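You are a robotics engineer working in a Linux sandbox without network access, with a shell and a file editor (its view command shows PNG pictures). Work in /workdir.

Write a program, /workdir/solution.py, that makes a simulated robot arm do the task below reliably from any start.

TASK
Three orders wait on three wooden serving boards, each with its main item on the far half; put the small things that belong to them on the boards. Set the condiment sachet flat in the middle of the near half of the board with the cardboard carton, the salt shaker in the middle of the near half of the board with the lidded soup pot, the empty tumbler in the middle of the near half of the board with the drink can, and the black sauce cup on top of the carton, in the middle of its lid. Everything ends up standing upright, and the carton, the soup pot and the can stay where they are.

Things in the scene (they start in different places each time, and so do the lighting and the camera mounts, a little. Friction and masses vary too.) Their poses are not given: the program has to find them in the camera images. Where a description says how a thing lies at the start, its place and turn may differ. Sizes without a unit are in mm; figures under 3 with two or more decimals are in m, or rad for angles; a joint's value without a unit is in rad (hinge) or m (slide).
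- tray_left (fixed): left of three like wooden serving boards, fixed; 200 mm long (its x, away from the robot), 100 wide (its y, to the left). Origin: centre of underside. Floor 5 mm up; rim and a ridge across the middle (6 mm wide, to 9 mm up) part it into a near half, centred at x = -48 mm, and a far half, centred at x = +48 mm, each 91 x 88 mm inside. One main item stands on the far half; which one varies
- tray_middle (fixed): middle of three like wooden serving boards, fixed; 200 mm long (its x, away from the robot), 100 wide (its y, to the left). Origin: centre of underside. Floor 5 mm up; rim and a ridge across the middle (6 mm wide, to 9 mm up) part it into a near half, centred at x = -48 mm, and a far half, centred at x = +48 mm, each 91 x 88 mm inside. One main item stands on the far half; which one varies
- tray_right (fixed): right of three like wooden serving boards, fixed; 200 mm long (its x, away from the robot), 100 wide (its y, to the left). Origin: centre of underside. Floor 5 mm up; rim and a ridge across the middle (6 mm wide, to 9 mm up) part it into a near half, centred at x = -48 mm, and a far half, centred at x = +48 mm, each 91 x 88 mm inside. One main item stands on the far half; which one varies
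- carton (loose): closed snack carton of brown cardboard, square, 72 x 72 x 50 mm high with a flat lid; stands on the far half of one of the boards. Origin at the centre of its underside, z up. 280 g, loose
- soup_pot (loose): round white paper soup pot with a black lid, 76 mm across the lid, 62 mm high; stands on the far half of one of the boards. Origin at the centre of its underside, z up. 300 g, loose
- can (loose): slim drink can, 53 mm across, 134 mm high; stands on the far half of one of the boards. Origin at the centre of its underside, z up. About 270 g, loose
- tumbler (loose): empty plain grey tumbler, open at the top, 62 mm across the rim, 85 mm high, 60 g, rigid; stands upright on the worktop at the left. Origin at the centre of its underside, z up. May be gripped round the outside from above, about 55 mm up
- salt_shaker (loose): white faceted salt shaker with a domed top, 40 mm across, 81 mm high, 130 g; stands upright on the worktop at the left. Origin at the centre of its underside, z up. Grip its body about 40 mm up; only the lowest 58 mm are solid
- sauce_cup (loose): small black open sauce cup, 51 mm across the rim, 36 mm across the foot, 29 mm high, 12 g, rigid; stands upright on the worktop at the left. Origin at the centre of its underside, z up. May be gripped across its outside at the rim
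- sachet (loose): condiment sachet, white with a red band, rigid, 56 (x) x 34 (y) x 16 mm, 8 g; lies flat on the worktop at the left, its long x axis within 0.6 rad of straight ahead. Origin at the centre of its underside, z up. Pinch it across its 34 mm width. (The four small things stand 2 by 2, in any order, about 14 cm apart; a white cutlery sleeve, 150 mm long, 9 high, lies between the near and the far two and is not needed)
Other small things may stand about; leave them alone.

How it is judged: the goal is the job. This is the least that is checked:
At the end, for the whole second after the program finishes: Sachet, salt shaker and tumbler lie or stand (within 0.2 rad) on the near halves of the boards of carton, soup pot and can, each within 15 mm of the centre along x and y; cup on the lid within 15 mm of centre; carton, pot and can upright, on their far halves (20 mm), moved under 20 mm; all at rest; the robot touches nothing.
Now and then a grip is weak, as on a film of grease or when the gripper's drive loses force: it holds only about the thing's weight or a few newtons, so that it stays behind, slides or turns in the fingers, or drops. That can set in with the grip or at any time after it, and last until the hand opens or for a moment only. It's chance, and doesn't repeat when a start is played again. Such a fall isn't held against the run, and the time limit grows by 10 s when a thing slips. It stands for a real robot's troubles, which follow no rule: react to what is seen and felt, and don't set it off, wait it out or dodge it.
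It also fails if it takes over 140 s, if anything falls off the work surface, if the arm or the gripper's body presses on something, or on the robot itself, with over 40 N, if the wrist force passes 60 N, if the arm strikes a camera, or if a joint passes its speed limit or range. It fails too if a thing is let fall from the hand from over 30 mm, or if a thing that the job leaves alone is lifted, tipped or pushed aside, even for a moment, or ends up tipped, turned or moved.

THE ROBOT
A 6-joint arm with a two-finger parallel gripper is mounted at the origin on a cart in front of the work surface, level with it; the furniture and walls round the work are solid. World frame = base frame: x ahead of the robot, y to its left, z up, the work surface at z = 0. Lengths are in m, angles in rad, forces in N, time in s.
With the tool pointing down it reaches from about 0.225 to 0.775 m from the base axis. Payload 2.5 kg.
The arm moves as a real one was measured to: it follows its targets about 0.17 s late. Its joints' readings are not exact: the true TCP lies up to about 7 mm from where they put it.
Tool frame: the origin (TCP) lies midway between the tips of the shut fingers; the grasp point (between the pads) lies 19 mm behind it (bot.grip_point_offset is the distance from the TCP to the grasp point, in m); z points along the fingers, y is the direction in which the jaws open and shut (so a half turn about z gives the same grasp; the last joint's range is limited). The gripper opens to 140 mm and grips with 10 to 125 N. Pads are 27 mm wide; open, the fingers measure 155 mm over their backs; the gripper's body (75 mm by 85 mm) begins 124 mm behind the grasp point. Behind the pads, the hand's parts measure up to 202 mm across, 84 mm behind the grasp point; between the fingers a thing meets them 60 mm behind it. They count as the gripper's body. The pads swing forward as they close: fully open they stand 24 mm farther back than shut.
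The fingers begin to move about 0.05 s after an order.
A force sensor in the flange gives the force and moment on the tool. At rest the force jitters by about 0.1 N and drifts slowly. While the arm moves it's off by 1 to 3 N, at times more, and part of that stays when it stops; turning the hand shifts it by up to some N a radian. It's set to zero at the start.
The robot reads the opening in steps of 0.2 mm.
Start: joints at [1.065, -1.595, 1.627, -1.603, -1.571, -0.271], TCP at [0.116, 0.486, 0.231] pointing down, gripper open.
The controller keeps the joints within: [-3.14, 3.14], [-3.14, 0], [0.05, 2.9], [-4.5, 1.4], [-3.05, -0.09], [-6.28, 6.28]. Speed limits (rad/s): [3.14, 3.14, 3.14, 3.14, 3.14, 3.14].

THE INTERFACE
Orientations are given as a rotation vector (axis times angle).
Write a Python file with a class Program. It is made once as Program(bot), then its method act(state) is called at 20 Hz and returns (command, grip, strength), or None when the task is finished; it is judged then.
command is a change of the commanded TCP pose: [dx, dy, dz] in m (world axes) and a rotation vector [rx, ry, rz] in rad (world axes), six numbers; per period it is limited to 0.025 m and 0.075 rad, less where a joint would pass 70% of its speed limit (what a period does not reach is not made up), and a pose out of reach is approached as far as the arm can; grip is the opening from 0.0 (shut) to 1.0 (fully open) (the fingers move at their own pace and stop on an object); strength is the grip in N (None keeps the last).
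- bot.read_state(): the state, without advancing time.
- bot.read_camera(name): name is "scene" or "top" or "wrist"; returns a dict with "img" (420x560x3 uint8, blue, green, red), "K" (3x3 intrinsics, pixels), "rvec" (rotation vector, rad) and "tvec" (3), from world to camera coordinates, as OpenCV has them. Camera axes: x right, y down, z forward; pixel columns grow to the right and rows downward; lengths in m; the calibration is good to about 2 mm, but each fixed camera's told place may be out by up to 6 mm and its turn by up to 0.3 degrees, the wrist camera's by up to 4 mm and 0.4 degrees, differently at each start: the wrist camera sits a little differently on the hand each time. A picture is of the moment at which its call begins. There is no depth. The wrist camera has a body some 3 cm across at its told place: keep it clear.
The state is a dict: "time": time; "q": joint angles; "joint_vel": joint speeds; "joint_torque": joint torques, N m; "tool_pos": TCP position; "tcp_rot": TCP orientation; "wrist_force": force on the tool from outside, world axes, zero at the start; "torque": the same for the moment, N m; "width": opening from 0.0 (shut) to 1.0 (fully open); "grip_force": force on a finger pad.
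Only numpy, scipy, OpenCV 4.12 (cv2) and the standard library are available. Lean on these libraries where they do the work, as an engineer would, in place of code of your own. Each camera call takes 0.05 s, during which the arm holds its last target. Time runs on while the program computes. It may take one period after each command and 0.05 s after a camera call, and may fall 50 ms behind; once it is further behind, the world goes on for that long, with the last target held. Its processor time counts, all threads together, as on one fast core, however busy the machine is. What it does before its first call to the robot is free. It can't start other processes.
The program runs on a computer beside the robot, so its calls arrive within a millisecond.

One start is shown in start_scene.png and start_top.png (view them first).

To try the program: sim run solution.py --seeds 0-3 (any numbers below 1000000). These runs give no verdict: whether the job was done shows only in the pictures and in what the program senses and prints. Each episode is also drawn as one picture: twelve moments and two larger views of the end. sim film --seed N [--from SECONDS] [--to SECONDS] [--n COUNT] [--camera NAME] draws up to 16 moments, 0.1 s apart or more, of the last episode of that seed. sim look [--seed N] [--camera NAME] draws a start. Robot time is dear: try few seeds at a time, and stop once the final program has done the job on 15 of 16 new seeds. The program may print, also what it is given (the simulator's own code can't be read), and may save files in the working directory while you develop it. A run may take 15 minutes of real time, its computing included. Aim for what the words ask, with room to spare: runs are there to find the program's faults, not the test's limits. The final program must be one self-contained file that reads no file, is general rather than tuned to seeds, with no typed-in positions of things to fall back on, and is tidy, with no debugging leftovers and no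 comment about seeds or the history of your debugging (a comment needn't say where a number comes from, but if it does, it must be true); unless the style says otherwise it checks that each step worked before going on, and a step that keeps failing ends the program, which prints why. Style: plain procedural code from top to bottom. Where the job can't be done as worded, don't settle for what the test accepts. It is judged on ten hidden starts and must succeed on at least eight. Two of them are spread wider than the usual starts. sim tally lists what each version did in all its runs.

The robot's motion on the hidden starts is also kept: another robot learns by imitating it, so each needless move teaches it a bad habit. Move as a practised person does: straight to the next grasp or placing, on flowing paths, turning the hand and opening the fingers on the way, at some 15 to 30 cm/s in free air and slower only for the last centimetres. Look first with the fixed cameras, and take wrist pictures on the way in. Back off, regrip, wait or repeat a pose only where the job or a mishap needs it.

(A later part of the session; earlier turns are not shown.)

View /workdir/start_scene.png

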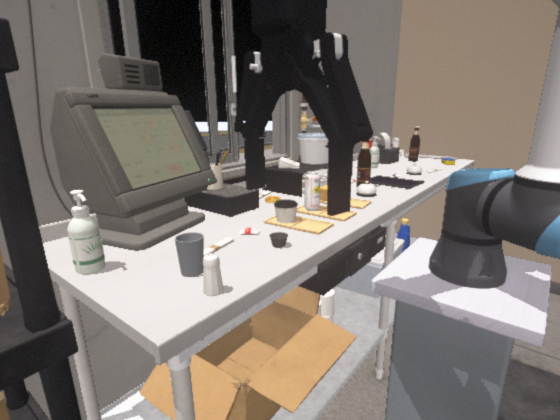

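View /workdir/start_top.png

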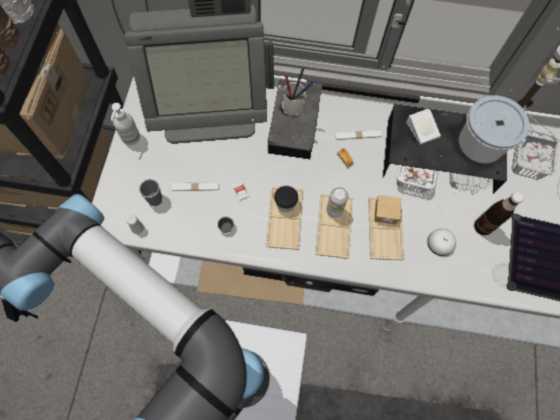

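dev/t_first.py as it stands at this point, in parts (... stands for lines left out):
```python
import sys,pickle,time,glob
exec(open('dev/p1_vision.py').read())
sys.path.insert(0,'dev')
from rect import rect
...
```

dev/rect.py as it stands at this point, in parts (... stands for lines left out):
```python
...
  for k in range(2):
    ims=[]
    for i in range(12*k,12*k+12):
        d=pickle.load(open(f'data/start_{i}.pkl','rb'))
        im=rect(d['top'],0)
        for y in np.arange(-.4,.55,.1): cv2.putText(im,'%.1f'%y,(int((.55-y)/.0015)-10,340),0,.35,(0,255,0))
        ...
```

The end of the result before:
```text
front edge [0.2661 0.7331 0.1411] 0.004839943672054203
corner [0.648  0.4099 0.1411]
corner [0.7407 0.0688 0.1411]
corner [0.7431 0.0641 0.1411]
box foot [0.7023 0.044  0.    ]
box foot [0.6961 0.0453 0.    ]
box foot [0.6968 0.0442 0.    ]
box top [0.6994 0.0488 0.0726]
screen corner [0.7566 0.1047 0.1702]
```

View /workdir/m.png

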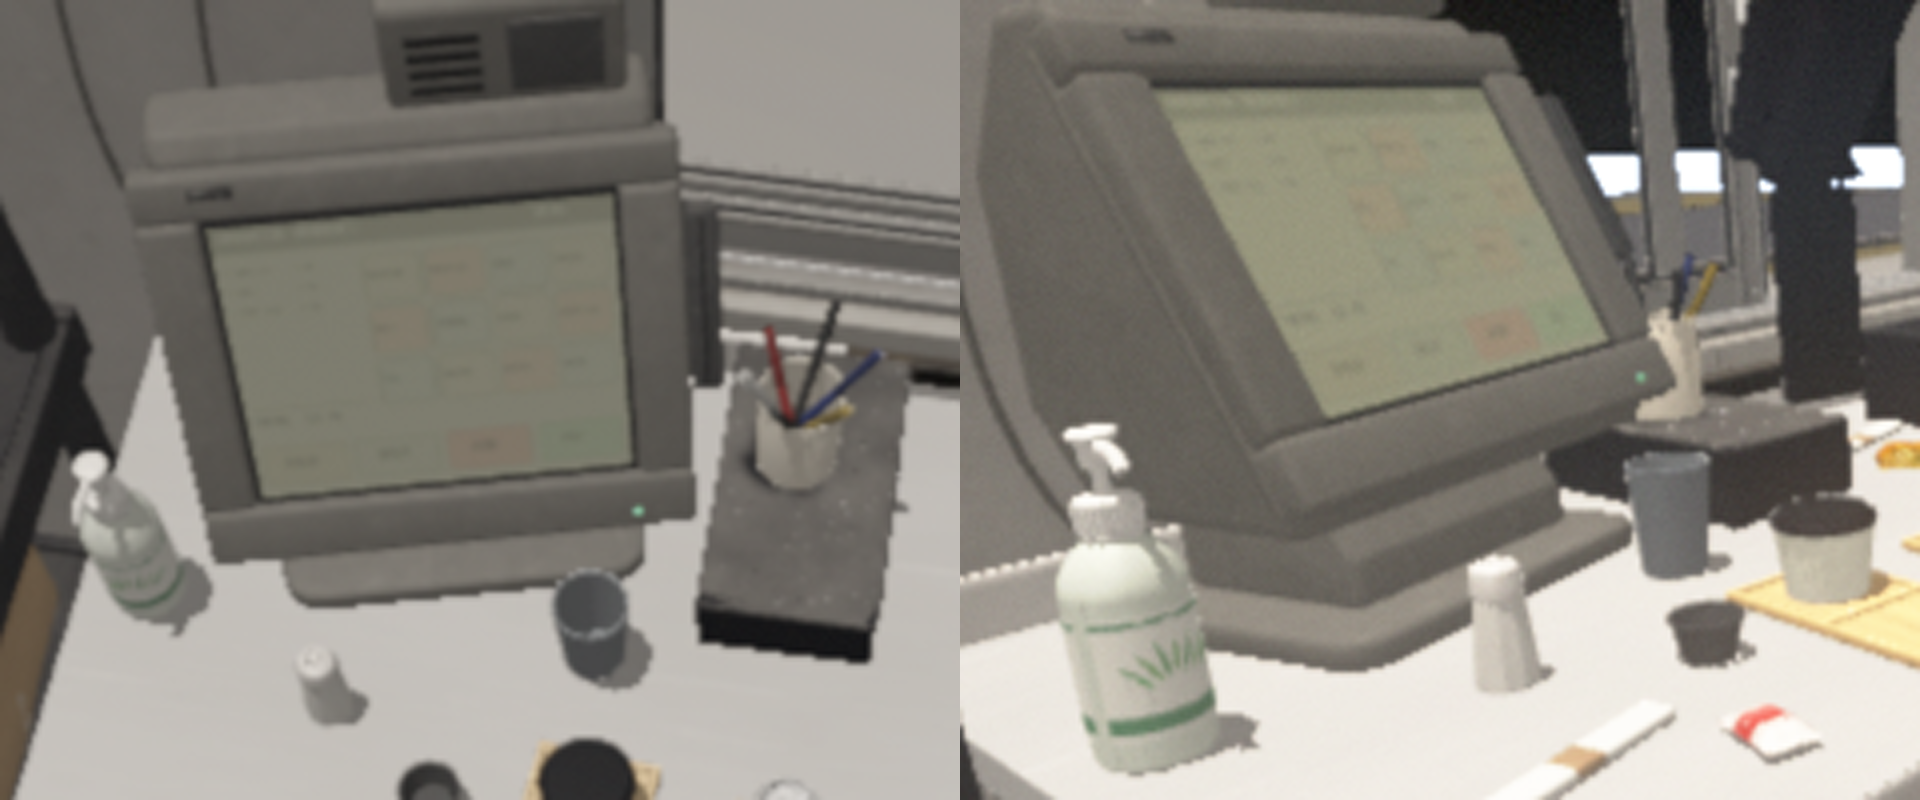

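```bash
cd /workdir; python3 - <<'E'
s=open('dev/p1_vision.py').read()
a=s.index('# ---------------------------------------------------------------- sizes');b=s.index('# ---------------------------------------------------------------- geometry')
s=s[:a]+'''# ---------------------------------------------------------------- things (m)

BOARD = (0.200, 0.100, 0.009)
BOARD_FLOOR = 0.005
BOARD_HALF = 0.048                  # from a board's centre to the middle of a half
CARTON = (0.072, 0.072, 0.050)
SACHET = (0.056, 0.034, 0.016)
SLEEVE = (0.150, 0.024, 0.009)
BAND = 0.020                        # length of the coloured band on the sachet and the sleeve
BOXES = {"carton": CARTON, "sachet": SACHET, "sleeve": SLEEVE}
PROFILE = {                         # (height, radius) pairs of the round things
    "tumbler": [(0, 0.025), (0.085, 0.031)],
    "cup": [(0, 0.018), (0.029, 0.0255)],
    "shaker": [(0, 0.020), (0.058, 0.0155), (0.073, 0.016), (0.081, 0.006)],
    "pot": [(0, 0.032), (0.062, 0.038)],
    "can": [(0, 0.0265), (0.134, 0.0265)],
}
BELONGS_TO = {"tumbler": "can", "shaker": "pot", "sachet": "carton", "cup": "carton"}
GRIP_HEIGHT = {"tumbler": 0.036, "shaker": 0.021, "sachet": 0.003, "cup": 0.010}    # of the TCP
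GRIP_WIDTH = {"tumbler": 0.061, "shaker": 0.035, "sachet": 0.033, "cup": 0.048}     # as then read
LYING_GRIP = {"tumbler": 0.048, "shaker": 0.040, "cup": 0.016}                      # from the foot

# ---------------------------------------------------------------- the workplace (m)

WORK_X, WORK_Y = (0.33, 0.75), (-0.52, 0.56)    # the part of the worktop that is searched
REACH = 0.765
TILL_BEARING, TILL_DISTANCE = 0.266, 0.730      # front edge of the till's overhanging screen
TILL_EDGE, TILL_SLOPE = 0.145, 0.6              # its height, and how the screen leans back above it
BLOCK = (0.695, 0.050, 0.075)                   # front, left side and top of the block beside the till
AISLE = (-0.54, 0.62)                           # room between the tall furniture at either end

# ---------------------------------------------------------------- the robot

UP = np.array([0.0, 0.0, 1.0])
PERIOD = 0.05
MAX_OPENING = 0.140
LEVEL = 0.004 * UP                              # the TCP reads this high when it touches the worktop
SHOULDER, UPPER_ARM, FOREARM = 0.1625, 0.425, 0.3922
WRIST_1, WRIST_2, TOOL = 0.1333, 0.0997, 0.3434
SPEED, CREEP, TURN_RATE = 0.27, 0.014, 0.9      # m/s, m/s, rad/s
ACCEL, BRAKE = 0.9, 0.55                        # m/s^2
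MARGIN = 0.022                                  # room kept in free air
GRIP, FIRM_GRIP = 15.0, 30.0                    # N
TOUCH, BUMP = 3.0, 12.0                         # N
SEEN = 0.3                                      # least outline score that counts as a sighting
TOLERANCE = 0.007                               # a thing farther off its place is set again
TRIES = 5                                       # mishaps with one thing that end the program


class Mishap(Exception):
    """Something went wrong that a fresh look and another try may put right."""


class Failure(Exception):
    """A step that cannot be made to work; ends the program."""


'''+s[b:]
s=s.replace('''# ---------------------------------------------------------------- pictures
''','''def new_thing(name, place, yaw=0.0):
    """`place` is under the thing's middle. If it is `lying`, `yaw` points from its foot to its top."""
    return Record(name=name, place=np.array(place, float), yaw=yaw, lying=False,
                  sighted=False, lost=False, done=False, mishaps=0)


def height_of(name):
    return PROFILE[name][-1][0] if name in PROFILE else BOXES[name][2]


def radius_of(name):
    return max(r for _, r in PROFILE[name])


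def toppling(name):
    """The turn and the shift that lay a round thing on its side, with its top towards +x."""
    (_, foot), (z, r) = PROFILE[name][:2]
    turn = Rotation.from_euler("y", np.pi / 2 - np.arctan2(r - foot, z))
    return turn, np.array([-height_of(name) / 2, 0, foot])


def toppled(name, points):
    turn, shift = toppling(name)
    return points @ turn.as_matrix().T + shift


def lying_outline(name, step):
    """Edges of a round thing on its side, seen from above."""
    profile = PROFILE[name]
    edges = [ring(*profile[0], np.pi / 2, 3 * np.pi / 2, step),
             ring(*profile[-1], np.pi / 2, 3 * np.pi / 2, step),
             strokes([(0, -r, z) for z, r in profile], step),
             strokes([(0, r, z) for z, r in profile], step)]
    return toppled(name, np.vstack(edges))


def shape_points(thing):
    """Points on the outside of a thing, in the world."""
    if thing.name in PROFILE:
        points = np.vstack([ring(z, r, 0, 2 * np.pi, 0.012)[:, 0] for z, r in PROFILE[thing.name]])
        if thing.lying:
            points = toppled(thing.name, points)
    else:
        size = BOXES[thing.name]
        points = np.vstack([rectangle(*size[:2], z, 0.02)[:, 0] for z in (0, size[2])])
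    return posed(points, thing.place, thing.yaw)[0]


def half(board, side):
    """Middle of the floor of a board's near (-1) or far (+1) half."""
    return board.place + side * BOARD_HALF * heading(board.yaw) + BOARD_FLOOR * UP


def within(places, item, size, extra=0.0):
    """Which of the places lie over a rectangular item, grown by `extra`."""
    offset = places - item.place
    return ((np.abs(offset @ heading(item.yaw)) < size[0] / 2 + extra)
            & (np.abs(offset @ heading(item.yaw + np.pi / 2)) < size[1] / 2 + extra))


def resting(world, xy):
    """The places at which things at these x, y would rest: worktop, board or carton."""
    places = at_height(xy, 0.0)
    for board in world.boards.values():
        places[within(places, board, BOARD), 2] = BOARD_FLOOR
    places[within(places, world.things["carton"], CARTON), 2] = BOARD_FLOOR + CARTON[2]
    return places


# ---------------------------------------------------------------- pictures
''')
def cut(s,start,end):
    a=s.index(start);b=s.index(end,a);return s[:a]+s[b:]
s=cut(s,'def body_points','def blobs')
s=cut(s,'def half(board, side):\n    """Middle of the near','def free_spots')
s=s.replace("[BOARD_FLOOR + height])","[height])").replace('PROFILE["pot"][-1][0]','height_of("pot")')
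s=s.replace("yaw=yaw, score=score))","yaw=yaw, score=score, sighted=False))")
s=s.replace('''    size, band, kind = {"sachet": (SACHET, 0.020, "red"), "sleeve": (SLEEVE, 0.022, "warm")}[name]
''','''    size, kind = BOXES[name], "red" if name == "sachet" else "warm"
''').replace("rectangle(band, size[1]","rectangle(BAND, size[1]")
s=s.replace("    return Record(name=name, place=np.array([x, y, 0]), yaw=wrap(yaw, np.pi))","    return new_thing(name, (x, y, 0), wrap(yaw, np.pi))")
s=s.replace('''    height, radius = PROFILE[name][-1]
    width = max(r for _, r in PROFILE[name])
''','''    height, radius = height_of(name), radius_of(name)
''').replace("span(0.6 * width, 0.6 * width)","span(0.6 * radius, 0.6 * radius)")
a=s.index('    peaks = np.flatnonzero((total');
s=s[:a]+'''    place = places[np.where(allowed, total.ravel(), -np.inf).argmax()]
    nearby = np.abs(places - place).max(1) < 0.0125
    cover(top, shape_points(new_thing(name, place)), 1)
    cover(scene, shape_points(new_thing(name, places[nearby][side[nearby].argmax()])), 1)
    return new_thing(name, place)


def first_look(top, scene):
    """Everything on the worktop, the easiest to see first; each then masks its place for the rest."""
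    boards = find_boards(top)
    things = {name: new_thing(name, half(board, 1), board.yaw) for name, board in boards.items()}
    taken = []
    for name in ("tumbler", "cup", "sachet", "sleeve", "shaker"):
        if name in PROFILE:
            thing = things[name] = find_round(top, scene, name, boards, taken)
            taken.append((thing.place, radius_of(name)))
        elif thing := find_flat(top, name, boards, taken):
            things[name] = thing
            length, width, _ = BOXES[name]
            taken += [(thing.place + d * heading(thing.yaw), width / 2) for d in span(length / 2 - 0.01, 0.015)]
            cover(top, shape_points(thing), 0)
    if "sachet" not in things:
        raise Failure("the sachet is not to be seen")
    return Record(boards=boards, things=things)
'''
open('dev/p1_vision.py','w').write(s)
E
cat > dev/p2_wrist.py <<'E'


# ---------------------------------------------------------------- the robot's shape

def tcp_of(state):
    return np.asarray(state["tool_pos"]) - LEVEL


def frame_of(state):
    return Rotation.from_rotvec(np.array(state["tcp_rot"]))


def opening_of(state):
    return state["width"] * MAX_OPENING


def pointing_down(yaw):
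    """Tool pointing down with its x axis, the camera's side, along `yaw`."""
    return Rotation.from_rotvec(np.multiply.outer(yaw, UP)) * Rotation.from_euler("x", np.pi)


def yaw_of(frame):
    x_axis = frame.apply((1, 0, 0))
    return np.arctan2(x_axis[1], x_axis[0])


def tip_setback(opening):
    """How far the fingertips stand behind the TCP: they swing on 100 mm links."""
    return 0.1 - np.sqrt(0.01 - (opening / 2 - 0.005) ** 2)


def hand_points(opening):
    """Points on the outside of the hand and its camera, in the tool frame."""
    y, z = opening / 2, -tip_setback(opening)
    edge = [(0.0135, y, z), (0.0135, y + 0.0075, z), (0.0135, y + 0.0075, z - 0.028),
            (0.0135, y + 0.010, z - 0.050), (0.019, y + 0.028, z - 0.064), (0.019, y + 0.031, z - 0.084),
            (0.019, max(y + 0.020, 0.062), z - 0.115), (0.019, 0.068, -0.150), (0.038, 0.043, -0.143),
            (0.038, 0.014, -0.143), (0.040, 0.020, -0.185)]
    points = [np.array(edge) * (a, b, 1) for a in (-1, 1) for b in (-1, 1)]
    return np.vstack(points + [grid([0.088], [-0.012, 0.022], [-0.205, -0.24])])


def cover_hand(view, state):
    y, z = opening_of(state) / 2, -tip_setback(opening_of(state))
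    pad = grid([-0.0135, 0.0135], [y, y + 0.0075], [z, z - 0.065])
    knuckle = grid([-0.019, 0.019], [y - 0.004, y + 0.031], [z - 0.060, z - 0.090])
    links = np.vstack([knuckle, grid([-0.019, 0.019], [0.005, 0.068], [-0.15])])
    for part in (pad, links):
        for side in (-1, 1):
            cover(view, frame_of(state).apply(part * (1, side, 1)) + tcp_of(state), 3)


def cover_arm(view, state):
    q = state["q"]
    out, across, pitch = heading(q[0]), heading(q[0] + np.pi / 2), np.cumsum(q[1:3])
    elbow = SHOULDER * UP + UPPER_ARM * (np.cos(pitch[0]) * out - np.sin(pitch[0]) * UP)
    wrist = elbow + FOREARM * (np.cos(pitch[1]) * out - np.sin(pitch[1]) * UP)
    tool = [tcp_of(state) - d * frame_of(state).apply(UP) for d in (TOOL, 0.15)]
    joints = [elbow, wrist, wrist + WRIST_1 * across, *tool]
    ball = 0.058 * unit(grid(*[(-1, 0, 1)] * 3))
    for a, b in zip(joints[:-1], joints[1:]):
        cover(view, np.vstack([a + ball, b + ball]), 1)


def posture(tcps, frames):
    """For n tool poses: how far (rad) the arm is from an awkward bend, and points along its wrist."""
    tool = frames[:, :, 2]
    centre = tcps - TOOL * tool
    radius = np.hypot(centre[:, 0], centre[:, 1])
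    base = np.arctan2(centre[:, 1], centre[:, 0]) - np.arcsin(np.minimum(WRIST_1 / radius, 1))
    out, across = heading(base), heading(base + np.pi / 2)
    link = unit(np.cross(tool, across))
    wrist = centre - WRIST_2 * link - WRIST_1 * across
    u, v = np.sum(wrist * out, 1), wrist[:, 2] - SHOULDER
    elbow = np.arccos(np.clip((u * u + v * v - UPPER_ARM ** 2 - FOREARM ** 2) / (2 * UPPER_ARM * FOREARM), -1, 1))
    forearm = np.arctan2(UPPER_ARM * np.sin(elbow), FOREARM + UPPER_ARM * np.cos(elbow)) - np.arctan2(v, u)
    bend = wrap(np.arctan2(-np.sum(link * out, 1), -link[:, 2]) - forearm + np.pi / 2)
    ease = np.min([elbow - 0.3, 2.55 - elbow, 1.0 - bend, bend + 1.7,
                   0.9 - np.abs(np.sum(tool * across, 1)), 5 * (radius - 0.24)], 0)
    return ease, np.stack([wrist, centre - WRIST_2 * link, centre, centre + 0.08 * tool], 1)


# ---------------------------------------------------------------- wrist camera

def calibrate_wrist(bot):
    """How far the wrist camera sits from its told place, from where it sees the open pads."""
    state = bot.read_state()
    view = make_view(bot.read_camera("wrist"))
    frame = frame_of(state).as_matrix()
    view.rot, view.eye = view.rot @ frame, frame.T @ (view.eye - state["tool_pos"])
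    x, y, z = 0.0125, MAX_OPENING / 2, -tip_setback(MAX_OPENING)
    pad = np.array([(-x, y, z - 0.035), (-x, y, z), (x, y, z), (x, y + 0.007, z), (x, y + 0.007, z - 0.03)])
    outline = np.vstack([strokes(pad * (1, side, 1), 0.002) for side in (-1, 1)])
    field = edge_field(view, "light", 0.05, 1.0)
    best, score = climb(lambda p: edge_score(view, field, posed(outline, p[:, :3], p[:, 3])),
                        np.zeros(4), (0.0075, 0.0075, 0.006, 0), (0.0015, 0.0015, 0.002, 0.004), 4)
    return -best[:3] if score > 0.5 else np.zeros(3)


def wrist_view(robot):
    """A wrist picture with the fingers masked, and the hand's pose when it was taken."""
    state = robot.bot.read_state()
    view = make_view(robot.bot.read_camera("wrist"))
    view.tcp, view.frame = tcp_of(state), frame_of(state)
    view.eye = view.eye - LEVEL + view.frame.apply(robot.mount)
    cover_hand(view, state)
    return view


def crop(view, points, reach):
    """The part of a view that holds some points when they are moved by up to `reach`."""
    pixels = project(view, np.reshape(points, (-1, 1, 3)) + grid(*[(-reach, reach)] * 3)).reshape(-1, 2)
    size = view.free.shape[::-1]
    x0, y0 = np.clip(pixels.min(0) - 6, 0, size).astype(int)
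    x1, y1 = np.clip(pixels.max(0) + 6, 0, size).astype(int)
    K = view.K - [[0, 0, x0], [0, 0, y0], [0, 0, 0]]
    return Record(img=view.img[y0:y1, x0:x1], free=view.free[y0:y1, x0:x1], K=K, rot=view.rot, eye=view.eye)


def shown(view, points):
    """The share of the points that is in the picture and not masked."""
    return sample(view.free, project(view, points).reshape(1, -1, 2)).mean()


def matcher(view, name, lying, step=0.005, blur=1.0):
    """A function that scores places and yaws of a small thing in a wrist picture."""
    light = edge_field(view, "light", 0.015, blur)
    if name == "sachet":
        red = edge_field(view, "red", 0.05, blur)
        outline, band = rectangle(*SACHET[:2], 0.008, step), rectangle(BAND, SACHET[1], 0.008, step)
        band[..., 2] += 0.008 * np.sqrt(np.clip(1 - (2 * band[..., 1] / SACHET[1]) ** 2, 0, 1))
        return lambda places, yaws: (0.8 * edge_score(view, red, posed(band, places, yaws), 1)
                                     + 0.4 * edge_score(view, light, posed(outline, places, yaws)))
    if lying:
        outline = lying_outline(name, step)
        return lambda places, yaws: edge_score(view, light, posed(outline, places, yaws))
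    if name != "shaker":
        return lambda places, yaws: round_score(view, light, name, places, step)

    # The shaker hardly stands out from the worktop, but the ring of holes in its top does.
    holes = cv2.morphologyEx(channel(view, "light"), cv2.MORPH_BLACKHAT, np.ones((7, 7))) * view.free
    holes = cv2.GaussianBlur(cv2.dilate(np.clip(holes / 0.4, 0, 1), np.ones((5, 5))), (0, 0), blur)

    def dotted(places, radius):
        circle = ring(0.079, radius, 0, 2 * np.pi, radius / 2)[:, 0]
        return sample(holes, project(view, posed(circle, places, 0))).mean(1)

    return lambda places, yaws: (0.7 * round_score(view, light, name, places, step)
                                 + 0.5 * (dotted(places, 0.0065) - dotted(places, 0.0125)))


def sight_thing(view, thing, reach):
    """Place, yaw and score of a small thing in a wrist picture, within `reach` of its supposed place."""
    points, z = shape_points(thing), thing.place[2]
    if shown(view, points) < 0.5:
        return thing.place, thing.yaw, 0.0
    score = matcher(crop(view, points, reach), thing.name, thing.lying)
    turn = 0.2 if thing.name == "sachet" or thing.lying else 0
    best, value = climb(lambda p: score(at_height(p, z), p[:, 2]), (*thing.place[:2], thing.yaw),
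                        (reach, reach, turn), (0.002, 0.002, 0.1 if turn else 1e-9))
    return np.array([*best[:2], z]), best[2], value


def sight_load(view, held):
    """How far a held thing has slid down in the fingers; 0 if that cannot be made out."""
    slides = np.arange(-0.004, 0.045, 0.001)
    score = matcher(crop(view, shape_points(held), 0.02), held.name, False)
    scores = score(held.place - slides[:, None] * UP, held.yaw)
    return slides[scores.argmax()] if scores.max() > SEEN else 0.0


def sight_board(view, board, main, reach):
    """Place, yaw and score of a board in a wrist picture."""
    cover(view, shape_points(main), 2)
    outline = rectangle(*BOARD[:2], 0.006, 0.008)
    edges = posed(outline, board.place, board.yaw)[0]
    # An edge that faces the camera is bounded by the board's foot, the others by its rim.
    outward = np.cross(edges[:, 1] - edges[:, 0], UP)
    outline[np.sum(outward * (view.eye - edges[:, 0]), 1) > 0, :, 2] = 0
    ends = np.abs(outline[:, :, 0].mean(1)) > BOARD[0] / 2 - 0.001
    share = shown(view, edges)
    if share < 0.35 or shown(view, edges[ends]) < 0.15:
        return board.place, board.yaw, 0.0
    view = crop(view, edges, reach)
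    field = edge_field(view, "warm", 0.02, 1.2)
    best, value = climb(lambda p: edge_score(view, field, posed(outline, at_height(p, 0), p[:, 2]), 1) / share,
                        (*board.place[:2], board.yaw), (reach, reach, 0.02), (0.002, 0.002, 0.02))
    return np.array([*best[:2], 0]), best[2], value


def sight_carton(view, carton):
    """Place, yaw and score of the carton in a wrist picture, from the edges of its lid."""
    lid = rectangle(*CARTON, 0.005)
    share = shown(view, posed(lid, carton.place, carton.yaw))
    if share < 0.75:
        return carton.place, carton.yaw, 0.0
    view = crop(view, shape_points(carton), 0.015)
    red, light = edge_field(view, "red", 0.01, 1.2), edge_field(view, "light", 0.02, 1.2)

    def score(p):
        outline = posed(lid, at_height(p, carton.place[2]), p[:, 2])
        return (edge_score(view, red, outline, 1) + edge_score(view, light, outline)) / (2 * share)

    best, value = climb(score, (*carton.place[:2], carton.yaw), (0.012, 0.012, 0.18), (0.002, 0.002, 0.06), 2)
    return np.array([*best[:2], carton.place[2]]), best[2], value


def sight_anywhere(view, world, name):
    """The best match for a lost thing, standing or lying, anywhere in a wrist picture, and its score."""
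    for other in world.things.values():
        if other.name not in (name, "carton") and not other.lost:
            cover(view, shape_points(other), 3)
    xy = view.tcp[:2] + grid(0.04 + span(0.2, 0.004), span(0.22, 0.004))
    spots = resting(world, xy[(xy[:, 0] > WORK_X[0] - 0.01) & (furniture_gap(at_height(xy, 0)) > -0.02)])
    shade = channel(view, "light")
    shade = np.percentile(shade[view.free > 0], 70) - shade
    warm = channel(view, "warm")
    warm -= np.percentile(warm[view.free > 0], 25)
    # Only the sachet has any colour, and the tumbler and the cup are dark.
    if name == "sachet":
        likely = channel(view, "red") > 0.4
    else:
        likely = (warm < 0.15) & (shade > (-1 if name == "shaker" else 0.3))
    likely = cv2.blur(likely * view.free, (11, 11))
    spots = spots[sample(likely, project(view, spots + 0.015 * UP)[:, None])[:, 0] > 0.3]
    best, best_score = None, 0.0
    for lying in ((False,) if name == "sachet" else (False, True)) if len(spots) else ():
        score = matcher(view, name, lying, 0.009, 2.2)
        yaws = np.arange(24) * np.pi / 12 if lying or name == "sachet" else [0.0]
        scores = np.array([score(spots, yaw) for yaw in yaws])
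        for _ in range(8):
            i, j = np.unravel_index(scores.argmax(), scores.shape)
            guess = new_thing(name, spots[j], yaws[i])
            guess.lying = lying
            guess.place, guess.yaw, value = sight_thing(view, guess, 0.004)
            if value > best_score:
                best, best_score = guess, value
            alike = np.abs(wrap(np.subtract(yaws, yaws[i]))) < 0.6
            scores[np.ix_(alike, np.linalg.norm(spots - spots[j], axis=1) < 0.012)] = -1
    return best, best_score
E
cat > dev/p3_motion.py <<'E'


# ---------------------------------------------------------------- planning

def obstacles(world, but=None):
    """Everything except `but` as upright cylinders: rows of x, y, radius, top."""
    rows = []
    for thing in world.things.values():
        if thing is but:
            continue
        if thing.name in PROFILE:
            radius = radius_of(thing.name)
            centres = grid([-0.02, 0, 0.02] if thing.lying else [0], [0], [0])
        else:
            length, width, _ = BOXES[thing.name]
            r = min(width / 2, 0.018)
            centres = grid(np.linspace(r - length / 2, length / 2 - r, round(length / 0.015)),
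                           np.unique([r - width / 2, width / 2 - r]), [0])
            radius = 1.25 * r
        top = shape_points(thing)[:, 2].max()
        rows += [(x, y, radius, top) for x, y, _ in posed(centres, thing.place, thing.yaw)[0]]
    return np.array(rows, np.float32)


def furniture_gap(points):
    """Distance from points to the fixed furniture along the back and at the ends of the worktop."""
    x, y, z = np.moveaxis(points, -1, 0)
    till = TILL_DISTANCE + TILL_SLOPE * np.clip(z - TILL_EDGE, 0, None) - points @ heading(TILL_BEARING)
    block = np.maximum.reduce([BLOCK[0] - x, y - BLOCK[1], z - BLOCK[2]])
    ends = np.maximum(np.minimum(y - AISLE[0], AISLE[1] - y), WORK_X[0] - x)
    return np.minimum.reduce([till, block, ends])


def clearance(points, cylinders):
    """Least distance from each of n point sets (n, m, 3) to the cylinders and the furniture."""
    points = points.astype(np.float32)
    x, y, z = (points[..., i, None] for i in range(3))
    aside = np.sqrt((x - cylinders[:, 0]) ** 2 + (y - cylinders[:, 1]) ** 2) - cylinders[:, 2]
    return np.minimum(np.maximum(aside, z - cylinders[:, 3]).min(2), furniture_gap(points)).min(1)


def room_at(tcps, frames, body, cylinders, floor=-1.0):
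    """Room round `body` (tool frame) and the wrist at n poses; negative if it collides or is out of reach."""
    frames = frames.as_matrix().reshape(-1, 3, 3)
    tcps = np.broadcast_to(tcps, (len(frames), 3))
    points = body @ frames.transpose(0, 2, 1) + tcps[:, None]
    ease, wrist = posture(tcps, frames)
    return np.minimum.reduce([clearance(points, cylinders), points[..., 2].min(1) - floor,
                              clearance(wrist, cylinders) - 0.06, wrist[..., 2].min(1) - 0.09, 0.2 * ease])


def shortfall(room, wanted):
    return np.clip(wanted - room, 0, None)


def choose_grasp(world, thing, wishes):
    """Yaw and opening for a grasp from above: roomy, and near the wished yaws."""
    tcp = thing.place + GRIP_HEIGHT[thing.name] * UP
    if thing.name == "sachet":
        yaws, width = np.array([wrap(thing.yaw - wishes[0], np.pi) + wishes[0]]), SACHET[1]
    else:
        yaws, width = wishes[0] + span(1.6, 0.05), 2 * radius_of(thing.name)
    cylinders, options = obstacles(world, thing), []
    for spare in (0.020, 0.014, 0.009):
        room = room_at(tcp, pointing_down(yaws), hand_points(width + spare), cylinders)
        cost = (np.mean([(yaws - wish) ** 2 for wish in wishes], 0) - 80 * spare
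                + 40 * shortfall(room, 0.02) + 250 * shortfall(room, 0.008))
        options.append((cost.min(), yaws[cost.argmin()], width + spare, room[cost.argmin()]))
    _, yaw, opening, room = min(options)
    if room < -0.006:
        raise Failure(f"there is no room for the hand round the {thing.name}")
    return yaw, opening


def choose_righting(robot, world, thing):
    """How to grip a lying thing with the hand leaning one way and stand it up leaning the other."""
    name = thing.name
    topple, shift = toppling(name)
    along = Rotation.from_rotvec(thing.yaw * UP)
    foot, upright = thing.place + along.apply(shift), along * topple.inv() * along.inv()
    grip = foot + (along * topple).apply(LYING_GRIP[name] * UP)
    opening, cylinders = 2 * radius_of(name) + 0.018, obstacles(world, thing)
    hand = hand_points(opening)

    # Its own place is best; failing that, a free bit of worktop from which it is fetched as usual.
    goal = destination(world, name)[0]
    spots = grid(np.arange(0.39, 0.62, 0.055), np.arange(-0.1, 0.45, 0.055), [0])
    free = clearance(spots[:, None], cylinders) > 0.07
    for board in world.boards.values():
        free &= ~within(spots, board, BOARD, 0.045)
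    spots = np.vstack([goal, spots[free]])
    detour = np.linalg.norm(spots - thing.place, axis=1) + np.linalg.norm(spots - goal, axis=1)
    detour[1:] += 0.4
    which, spins = grid(np.arange(len(spots)), span(1.5, 0.5)).T
    which, turns = which.astype(int), Rotation.from_rotvec(spins[:, None] * UP) * upright

    options = []
    for lean, side in grid(np.radians([15, 30, 45, 60]), [0, np.pi]):
        frame = along * Rotation.from_euler("y", lean) * pointing_down(side)
        tcp = grip + frame.apply((0.008 + tip_setback(opening)) * UP)
        tcp[2] += shortfall(tcp[2] + frame.apply(hand)[:, 2].min(), thing.place[2] + 0.004)
        ends, end_frames = spots[which] + turns.apply(tcp - foot), turns * frame
        room = np.minimum(room_at(tcp, frame, hand, cylinders),
                          room_at(ends, end_frames, hand, cylinders, spots[which, 2] - 0.006))
        twist = np.maximum((frame * robot.frame.inv()).magnitude(), (end_frames * robot.frame.inv()).magnitude())
        cost = (detour[which] + 0.1 * np.abs(spins) + 0.1 * twist + 0.4 * abs(lean - np.pi / 4)
                + 60 * shortfall(room, 0.015) + 10 * shortfall(2.4, twist))
        i = cost.argmin()
        options.append(Record(cost=cost[i], room=room[i], tcp=tcp, frame=frame, opening=opening,
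                              end=ends[i], end_frame=end_frames[i], spot=spots[which[i]], home=which[i] == 0))
    best = min(options, key=lambda option: option.cost)
    if best.room < -0.004:
        raise Failure(f"the {name} lies where the hand cannot get at it")
    return best


def route(start, goal, rise, fall, height, bulge, corner):
    """Straight up by `rise`, an arch at `height` bowed sideways by `bulge`, straight down by `fall`."""
    a, b = start + rise * UP, goal + fall * UP
    a_top = np.array([*a[:2], max(height, a[2] + 0.03)]) if rise else a
    b_top = np.array([*b[:2], height])
    side = bulge * unit(np.cross(UP, b - a))
    middle = np.array([a_top + f * (b_top - a_top) + side for f in (corner, 1 - corner)])
    middle[:, 2] = np.maximum(middle[:, 2], height)
    arch = BSpline([0, 0, 0, 0, 1, 2, 3, 3, 3, 3], [a, a_top, *middle, b_top, b], 3)(np.linspace(0, 3, 200))
    points = np.vstack([start, arch, goal])
    along = np.r_[0, np.cumsum(np.linalg.norm(np.diff(points, axis=0), axis=1) + 1e-9)]
    s = np.linspace(0, along[-1], max(8, round(along[-1] / 0.002)))
    return s, np.stack([np.interp(s, along, p) for p in points.T], 1)


def plan(robot, goal, frame, rise, fall, body, cylinders, creep=0.0):
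    """The cheapest arch to a pose on which `body` (tool frame) stays clear; the hand turns within the arch."""
    start, turn = robot.target, (frame * robot.frame.inv()).as_rotvec()
    distance = np.linalg.norm((goal - start)[:2])
    lowest = goal[2] + fall + (0.03 if fall else 0)
    options = grid(lowest + np.arange(0, 0.18, 0.025), [0, -0.05, 0.05, -0.1, 0.1, -0.16], [0.3, 0.12])
    cost = (2 * options[:, 0] + np.hypot(distance, 2 * options[:, 1]) + 0.1 * np.abs(options[:, 1])
            - 0.15 * options[:, 2])
    best = None
    for height, bulge, corner in options[np.argsort(cost)]:
        s, path = route(start, goal, rise, fall, height, bulge, corner)
        arch = s[-1] - rise - fall
        share = np.clip((s - rise) / max(0.85 * arch, 1e-3), 0, 1)
        turns = (share * share * (3 - 2 * share))[:, None] * turn
        along = np.linspace(0, arch, 3 + int(arch / 0.016))
        some = np.searchsorted(s, rise + along).clip(0, len(s) - 1)
        room = room_at(path[some], Rotation.from_rotvec(turns[some]) * robot.frame, body, cylinders)
        # Near its ends a path need not be roomier than the ends themselves.
        wanted = np.minimum(MARGIN, np.minimum(room[0] + 0.1 * along, room[-1] + 0.1 * (arch - along)))
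        overhang = min(WORK_X[0] + 0.02, start[0], goal[0]) - path[:, 0].min()
        lack = max((wanted - room).max(), overhang)
        if best is None or lack < best[0]:
            best = lack, s, path, turns
        if lack < 0.002:
            break
    if best[0] > MARGIN:
        raise Failure("there is no free way for the hand")
    return timed(robot, *best[1:], creep)


def straight(robot, goal, creep=0.0):
    s = np.linspace(0, max(np.linalg.norm(goal - robot.target), 1e-4), 40)
    return timed(robot, s, np.linspace(robot.target, goal, 40), np.zeros((40, 3)), creep)


def timed(robot, s, path, turns, creep):
    """A move along a path within the limits on speed, turn rate and acceleration."""
    ds = s[1]
    bend = np.linalg.norm(np.gradient(np.gradient(path, ds, axis=0), ds, axis=0), axis=1)
    twist = np.linalg.norm(np.gradient(turns, ds, axis=0), axis=1)
    speed = np.minimum(SPEED, np.minimum(np.sqrt(ACCEL / (bend + 1e-6)), TURN_RATE / (twist + 1e-6)))
    # One swell of speed: no spurt before the first bend or after the last.
    middle = len(s) // 2
    swell = np.r_[np.minimum.accumulate(speed[:middle][::-1])[::-1], np.minimum.accumulate(speed[middle:])]
    speed = np.minimum(speed, np.maximum(swell, 0.16))
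    speed[s > s[-1] - creep] = CREEP
    speed[[0, -1]] = 0
    squared = np.minimum.accumulate(speed ** 2 - 2 * ACCEL * s) + 2 * ACCEL * s
    squared = np.minimum.accumulate((squared + 2 * BRAKE * s)[::-1])[::-1] - 2 * BRAKE * s
    speed = np.sqrt(np.clip(squared, 0, None))
    times = np.r_[0, np.cumsum(2 * ds / (speed[1:] + speed[:-1]))]
    return Record(times=times, s=s, length=s[-1], path=path, turns=turns, frame=robot.frame,
                  clock=0.0, stamp=None, correction=np.zeros(6), shift=np.zeros(6))


# ---------------------------------------------------------------- moving

def limited(vector, limit):
    return vector * min(1.0, limit / (np.linalg.norm(vector) + 1e-12))


def command(robot, target, frame):
    """One control period, towards a pose. Leaves the sudden part of the wrist force in robot.jolt."""
    step = limited(target - robot.target, 0.023)
    turn = limited((frame * robot.frame.inv()).as_rotvec(), 0.072)
    robot.target, robot.frame = robot.target + step, Rotation.from_rotvec(turn) * robot.frame
    yield np.r_[step, turn], robot.opening / MAX_OPENING, robot.strength
    robot.jolt = robot.state["wrist_force"] - robot.force
    robot.force = robot.force + 0.15 * robot.jolt


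def pause(robot, periods):
    for _ in range(periods):
        yield from command(robot, robot.target, robot.frame)


def stay(robot, back=0.0):
    """Takes back the lead that the target has over the arm, which lags behind it."""
    here = tcp_of(robot.state) + back
    for _ in range(3):
        yield from command(robot, here, robot.frame)
        if np.allclose(here, robot.target):
            return


def touching(robot, expected):
    """Checks what the hand feels in this period; True if it has touched down as expected."""
    if expected and robot.jolt[2] > TOUCH:
        return True
    if np.linalg.norm(robot.jolt) > BUMP:
        yield from stay(robot, 0.004 * unit(robot.jolt))
        raise Mishap("the hand bumped into something")
    load = robot.load
    if load and opening_of(robot.state) < 0.6 * load.width:
        raise Mishap(f"the {load.thing.name} slipped out of the fingers")
    if load and tcp_of(robot.state)[2] < load.tcp[2] + 0.012 and not load.lifted:
        if robot.state["grip_force"] < 0.55 * robot.strength or opening_of(robot.state) < load.width - 0.0015:
            raise Mishap(f"the grip on the {load.thing.name} gives way")
    return False


def advance(robot, move, distance, touch=False):
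    """Follows a move up to a distance along it, without stopping there; True if it ended on a touch."""
    until = np.interp(distance, move.s, move.times)
    while move.clock < until:
        now = robot.bot.read_state()["time"]
        move.clock += PERIOD if move.stamp is None else np.clip(now - move.stamp, PERIOD, 1.5 * PERIOD)
        move.stamp = now
        # A picture will cost a period: half of that is made up before it, half after.
        if until <= move.clock < move.times[-1]:
            move.clock += PERIOD / 2
        gap = 0.4 * (move.correction - move.shift)
        move.shift += np.r_[limited(gap[:3], 0.005), limited(gap[3:], 0.03)]
        point, turn = ([np.interp(move.clock, move.times, v) for v in a.T] for a in (move.path, move.turns))
        frame = Rotation.from_rotvec(move.shift[3:]) * Rotation.from_rotvec(turn) * move.frame
        yield from command(robot, point + move.shift[:3], frame)
        if (yield from touching(robot, touch)):
            return True
    return False


def finish(robot, move, touch=False):
    """Runs a move to its end and lets the arm catch up; True if it ended on a touch."""
    if (yield from advance(robot, move, move.length, touch)):
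        return True
    goal, frame = move.path[-1] + move.correction[:3], robot.frame
    for period in range(30):
        if np.linalg.norm(tcp_of(robot.state) - goal) < 0.0012:
            return False
        if period % 10 == 9:        # the controller has cut a step short: go on from where the arm is
            robot.target, robot.frame = tcp_of(robot.state), frame_of(robot.state)
        yield from command(robot, robot.target + limited(goal - robot.target, 0.004), frame)
        if (yield from touching(robot, touch)):
            return True
    raise Mishap("the arm did not get to its target")


def wait_for_fingers(robot):
    yield from pause(robot, 2)
    for _ in range(30):
        before = opening_of(robot.state)
        yield from pause(robot, 1)
        if abs(opening_of(robot.state) - before) < 0.0005:
            return
E
cat > dev/p4_job.py <<'E'


# ---------------------------------------------------------------- keeping track

def destination(world, name):
    """Where the middle of a small thing's underside belongs, and the yaw there."""
    if name == "cup":
        carton = world.things["carton"]
        return carton.place + CARTON[2] * UP, carton.yaw
    board = world.boards[BELONGS_TO[name]]
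    return half(board, -1), board.yaw


def note(world, item, place, yaw):
    """Takes a wrist sighting. The top camera errs much alike everywhere, so the
    first correction of an item also goes to all that only the top camera has placed."""
    offset, first = place - item.place, not item.sighted
    item.place, item.yaw, item.sighted = place, yaw, True
    for other in [*world.things.values(), *world.boards.values()]:
        if first and not other.sighted:
            other.place = other.place + offset


def update_thing(view, world, thing, reach):
    place, yaw, score = sight_thing(view, thing, reach if thing.sighted else 0.022)
    if score > SEEN:
        note(world, thing, place, yaw)
    return score > SEEN


def update_destination(view, world, name):
    board, main = world.boards[BELONGS_TO[name]], world.things[BELONGS_TO[name]]
    if main.name == "carton" and board.sighted:
        place, yaw, score = sight_carton(view, main)
        if score > SEEN:
            main.place, main.yaw, main.sighted = place, yaw, True
    if name != "cup":
        place, yaw, score = sight_board(view, board, main, 0.006 if board.sighted else 0.018)
        if score > 1.5 * SEEN:
            note(world, board, place, yaw)
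            if not main.sighted:
                main.place, main.yaw = half(board, 1), yaw


def check_placed(view, world, thing):
    """Looks at a thing that has been set down; False if it needs more work."""
    thing.lost = not update_thing(view, world, thing, 0.012)
    off = np.linalg.norm(thing.place - destination(world, thing.name)[0])
    thing.done = not thing.lost and off < TOLERANCE
    return thing.done


def held_pose(load, tcp, frame):
    """The held thing as it would stand with the hand at a pose, if it has not slid."""
    turn = frame * load.frame.inv()
    return new_thing(load.thing.name, tcp + turn.apply(load.thing.place - load.tcp),
                     load.thing.yaw + turn.as_rotvec()[2])


# ---------------------------------------------------------------- steps

def set_off(robot, world, goal, frame, fall, opening, creep=0.0):
    """Starts an empty-handed move: lifts clear, checks what was just set down, sets the fingers."""
    body = np.vstack([hand_points(opening), hand_points(robot.opening)])
    move = plan(robot, goal, frame, robot.rise, fall, body, obstacles(world), creep)
    yield from lift_clear(robot, world, move)
    robot.opening = opening
    return move


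def lift_clear(robot, world, move):
    if robot.rise:
        yield from advance(robot, move, robot.rise + 0.02)
    thing, robot.released, robot.rise = robot.released, None, 0.0
    if thing and thing.done:
        view = wrist_view(robot)
        if not world.boards[BELONGS_TO[thing.name]].sighted:
            update_destination(view, world, thing.name)
        if not check_placed(view, world, thing):
            raise Mishap(f"the {thing.name} does not stand in its place")


def close_on(robot, thing, strength):
    robot.opening, robot.strength, robot.released, robot.rise = 0.0, strength, None, 0.0
    yield from wait_for_fingers(robot)
    robot.force = np.array(robot.state["wrist_force"])
    robot.load = Record(thing=thing, width=opening_of(robot.state), tcp=tcp_of(robot.state),
                        frame=frame_of(robot.state), lifted=False)
    if robot.load.width < 0.6 * GRIP_WIDTH[thing.name]:
        raise Mishap(f"the fingers closed beside the {thing.name}")
    if robot.state["grip_force"] < 0.55 * strength:
        raise Mishap(f"the grip on the {thing.name} is weak")


def load_points(load):
    return load.frame.inv().apply(shape_points(load.thing) - load.tcp)


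def release(robot):
    thing, robot.load = robot.load.thing, None
    robot.opening = max(opening_of(robot.state), GRIP_WIDTH[thing.name]) + 0.018
    robot.strength, robot.released = GRIP, thing
    robot.rise = max(shape_points(thing)[:, 2].max() - tcp_of(robot.state)[2], 0) + 0.008
    yield from stay(robot)
    yield from wait_for_fingers(robot)
    robot.force = np.array(robot.state["wrist_force"])


def pick(robot, world, thing):
    """Grips a standing thing from above."""
    name, above = thing.name, GRIP_HEIGHT[thing.name] * UP
    creep = 0.002 if name == "sachet" else 0.0
    between_fingers = (robot.released is thing and robot.frame.apply(UP)[2] < -0.999
                       and update_thing(wrist_view(robot), world, thing, 0.012)
                       and np.linalg.norm((thing.place - robot.target)[:2]) < 0.006)
    if between_fingers:
        move = straight(robot, thing.place + above, creep)
    else:
        tcp, first_yaw = thing.place + above, thing.yaw
        yaw, opening = choose_grasp(world, thing, (np.arctan2(tcp[1], tcp[0]), destination(world, name)[1]))
        fall = height_of(name) - above[2] + 0.015
        move = yield from set_off(robot, world, tcp, pointing_down(yaw), fall, opening, creep)
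        seen = False
        for before in (0.15, 0.08, 0.015):
            yield from advance(robot, move, move.length - fall - before)
            seen = update_thing(wrist_view(robot), world, thing, 0.008 if seen else 0.016) or seen
            move.correction = np.r_[thing.place + above - tcp, (thing.yaw - first_yaw) * UP]
        if not seen:
            thing.lost = True
            raise Mishap(f"the {name} is not where it was expected")
    if (yield from finish(robot, move, touch=True)):
        yield from stay(robot, 0.002 * UP)
        if robot.target[2] > thing.place[2] + above[2] + 0.009:
            thing.lost = True
            raise Mishap(f"the fingers came down on something by the {name}")
    yield from close_on(robot, thing, GRIP)
    if abs(robot.load.width - GRIP_WIDTH[name]) > 0.004:
        raise Mishap(f"the {name} sits wrongly in the fingers")
    update_thing(wrist_view(robot), world, thing, 0.004)


def put(robot, world, thing):
    """Carries the held thing to its place and sets it down by touch."""
    load, name = robot.load, thing.name
    spot, spot_yaw = destination(world, name)
    yaw = spot_yaw + (0 if name == "sachet" else np.clip(yaw_of(robot.frame) - spot_yaw, -0.15, 0.15))
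    frame = pointing_down(yaw)
    tcp = spot - held_pose(load, np.zeros(3), frame).place - 0.006 * UP
    fall = 0.022
    move = plan(robot, tcp, frame, 0.025, fall, np.vstack([hand_points(load.width), load_points(load)]),
                obstacles(world, thing), creep=0.008)

    yield from advance(robot, move, 0.028)
    view = wrist_view(robot)
    if sight_load(view, held_pose(load, view.tcp, view.frame)) > max(0.005, 0.5 * (view.tcp - load.tcp)[2]):
        raise Mishap(f"the {name} stays behind")
    load.lifted = True

    for before in (0.15, 0.08, 0.02):
        yield from advance(robot, move, move.length - fall - before)
        view = wrist_view(robot)
        held = held_pose(load, view.tcp, view.frame)
        slide = sight_load(view, held)
        cover(view, np.vstack([shape_points(held), shape_points(held) - slide * UP]), 4)
        update_destination(view, world, name)
        move.correction[:3] = destination(world, name)[0] - spot + (slide if slide > 0.004 else 0) * UP
    yield from touch_down(robot, move)
    thing.place, thing.yaw = destination(world, name)
    thing.done = True
    yield from release(robot)


def touch_down(robot, move):
    """Ends a move with the held thing on its support, or at most a few millimetres above it."""
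    if not (yield from finish(robot, move, touch=True)) and move.correction[2] > 0:
        rest = move.correction[2]
        yield from finish(robot, straight(robot, robot.target - rest * UP, rest), touch=True)


def stand_up(robot, world, thing):
    """Stands a toppled thing on its foot again."""
    way = choose_righting(robot, world, thing)
    move = yield from set_off(robot, world, way.tcp, way.frame, 2 * radius_of(thing.name) + 0.01,
                              way.opening, creep=0.008)
    if (yield from finish(robot, move, touch=True)):
        yield from stay(robot, 0.002 * UP)
    yield from close_on(robot, thing, FIRM_GRIP)
    body = np.vstack([hand_points(robot.load.width), load_points(robot.load)])
    move = plan(robot, way.end - 0.012 * UP, way.end_frame, 0.05, 0.045, body, obstacles(world, thing), 0.022)
    yield from advance(robot, move, 0.05)
    robot.load.lifted = True
    yield from touch_down(robot, move)
    thing.place, thing.lying, thing.done = way.spot, False, way.home
    yield from release(robot)


def search(robot, world, thing):
    """Finds a lost thing with the wrist camera: first where it was lost, then ever farther off."""
    others = grid([0.40, 0.54], np.arange(-0.3, 0.4, 0.16))
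    others = others[np.argsort(np.linalg.norm(others - thing.place[:2], axis=1))]
    for xy in [thing.place[:2] - (0.03, 0), *others[:6]]:
        post = np.array([*limited(np.array([np.clip(xy[0], 0.36, 0.58), xy[1]]), 0.64), 0.17])
        move = yield from set_off(robot, world, post, pointing_down(0.0), 0.0, MAX_OPENING)
        yield from finish(robot, move)
        found, score = sight_anywhere(wrist_view(robot), world, thing.name)
        for _ in range(8 if score > 1.2 * SEEN else 0):      # it may still be rolling
            yield from pause(robot, 4)
            view = wrist_view(robot)
            place, yaw, again = sight_thing(view, found, 0.006)
            if again > 0.8 * score and np.linalg.norm(place - found.place) < 0.0015:
                thing.place, thing.yaw, thing.lying = place, yaw, found.lying
                thing.lost, thing.sighted = False, True
                thing.done = not thing.lying and check_placed(view, world, thing)
                check_neighbours(view, world, thing)
                return
            found, score = sight_anywhere(view, world, thing.name)
            if score < 1.2 * SEEN:
                break
    raise Failure(f"the {thing.name} cannot be found")


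def check_neighbours(view, world, fallen):
    """A fall may have knocked things that were already in place."""
    for thing in world.things.values():
        if thing.done and thing is not fallen and shown(view, shape_points(thing)) > 0.95:
            check_placed(view, world, thing)


def free_hand(robot, world):
    """After a mishap: stops, and ends with an empty hand without letting anything fall."""
    load = robot.load
    if load and not load.lifted and opening_of(robot.state) > 0.6 * load.width:
        yield from stay(robot)
    if load:
        slipped_at = tcp_of(robot.state)
    yield from pause(robot, 3)
    robot.force, robot.rise = np.array(robot.state["wrist_force"]), 0.03
    if not load:
        return
    thing = load.thing
    if opening_of(robot.state) < 0.5 * GRIP_WIDTH[thing.name]:
        robot.load, thing.lost = None, True
        if load.lifted:
            thing.place = resting(world, slipped_at[None])[0]
        return
    # It is still held: put it back where it came from.
    depth = 0.002 * UP
    if load.lifted:
        body = np.vstack([hand_points(load.width), load_points(load)])
        move = plan(robot, load.tcp - depth, load.frame, 0.02, 0.03, body, obstacles(world, thing), 0.02)
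    else:
        move = straight(robot, load.tcp, 0.5 * (robot.target - load.tcp)[2])
    load.lifted, load.width = True, 0.0
    yield from finish(robot, move, touch=True)
    yield from release(robot)
    thing.lost = thing.lying


def withdraw(robot, world):
    move = straight(robot, robot.target + (robot.rise + 0.045) * UP)
    yield from lift_clear(robot, world, move)
    yield from finish(robot, move)


# ---------------------------------------------------------------- the job

def job(robot):
    bot = robot.bot
    top, scene = make_view(bot.read_camera("top")), make_view(bot.read_camera("scene"))
    cover_arm(top, robot.state)
    cover_hand(scene, robot.state)
    robot.mount = calibrate_wrist(bot)
    world = first_look(top, scene)

    # The tall things go first, to make room for the hand, and of them the one with the farther board.
    tall = sorted(["tumbler", "shaker"], key=lambda name: world.boards[BELONGS_TO[name]].place[1])
    order = [world.things[name] for name in tall + ["sachet", "cup"]]
    while True:
        thing = next((t for t in order if not t.done), None)
        try:
            if thing is None:
                yield from withdraw(robot, world)
                return
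            if thing.lost:
                yield from search(robot, world, thing)
            elif thing.lying:
                yield from stand_up(robot, world, thing)
            else:
                yield from pick(robot, world, thing)
                yield from put(robot, world, thing)
        except Mishap as reason:
            print(f"Mishap: {reason}.")
            yield from free_hand(robot, world)
            thing = next((t for t in order if not t.done), order[-1])
            thing.mishaps += 1
            if thing.mishaps == TRIES:
                raise Failure(f"{TRIES} tries with the {thing.name} went wrong") from None


def run(robot):
    try:
        yield from job(robot)
        print("Done: all four things were seen standing in their places.")
    except (Failure, Mishap) as reason:
        print(f"Stopped: {reason}.")


class Program:
    def __init__(self, bot):
        state = bot.read_state()
        self.robot = Record(bot=bot, state=state, target=tcp_of(state), frame=frame_of(state),
                            opening=MAX_OPENING, strength=GRIP, force=np.zeros(3), jolt=np.zeros(3),
                            mount=np.zeros(3), load=None, released=None, rise=0.0)
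        self.steps = run(self.robot)

    def act(self, state):
        self.robot.state = state
        return next(self.steps, None)
E
sh dev/build.sh
cat > dev/dry.py <<'E'
import sys,pickle,time
exec(open('solution.py').read())
np.set_printoptions(precision=3,suppress=True,linewidth=200)
for i in range(48):
    d=pickle.load(open(f'data/start_{i}.pkl','rb'));st=d['state']
    top,scene=make_view(d['top']),make_view(d['scene']);cover_arm(top,st);cover_hand(scene,st)
    if i==0: cv2.imwrite('m.png',np.hstack([top.img*(.5+.5*top.free[...,None]),scene.img*(.5+.5*scene.free[...,None])]))
    w=first_look(top,scene);r=Record(target=tcp_of(st),frame=frame_of(st),rise=0.,opening=.14)
    tall = sorted(["tumbler", "shaker"], key=lambda name: w.boards[BELONGS_TO[name]].place[1]);out=f'{i:2d} sh{w.things["shaker"].place[:2]}';T=0;cpu=0
    for n in tall+['sachet','cup']:
      try:
        t=w.things[n];tcp=t.place+GRIP_HEIGHT[n]*UP;c=time.process_time()
        yaw,op=choose_grasp(w,t,(np.arctan2(tcp[1],tcp[0]),destination(w,n)[1]))
        room=room_at(tcp,pointing_down(yaw),hand_points(op),obstacles(w,t))[0]
        m=plan(r,tcp,pointing_down(yaw),r.rise,height_of(n)-GRIP_HEIGHT[n]+.015,np.vstack([hand_points(op),hand_points(r.opening)]),obstacles(w));T+=m.times[-1];cpu=max(cpu,time.process_time()-c)
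        r.target,r.frame=tcp,pointing_down(yaw);load=Record(thing=t,tcp=tcp,frame=r.frame);c=time.process_time()
        spot,sy=destination(w,n);g=spot+(GRIP_HEIGHT[n]-.006)*UP
        m2=plan(r,g,pointing_down(sy),.025,.022,np.vstack([hand_points(GRIP_WIDTH[n]),load_points(load)]),obstacles(w,t),.008);T+=m2.times[-1];cpu=max(cpu,time.process_time()-c)
        out+=f' | {n[:3]} y{yaw:5.2f} o{op*1000:.0f} r{room*1000:3.0f} h{m.path[:,2].max()*100:.0f},{m2.path[:,2].max()*100:.0f}'
        t.place,t.yaw=spot,sy;r.target,r.frame=g,pointing_down(sy);r.rise=height_of(n)-GRIP_HEIGHT[n]+.008;r.opening=GRIP_WIDTH[n]+.018
      except Failure as e: out+=f' FAIL {n} {e}'
    print(out,'T%.0f cpu%.2f'%(T,cpu))
E
python3 dev/dry.py
```

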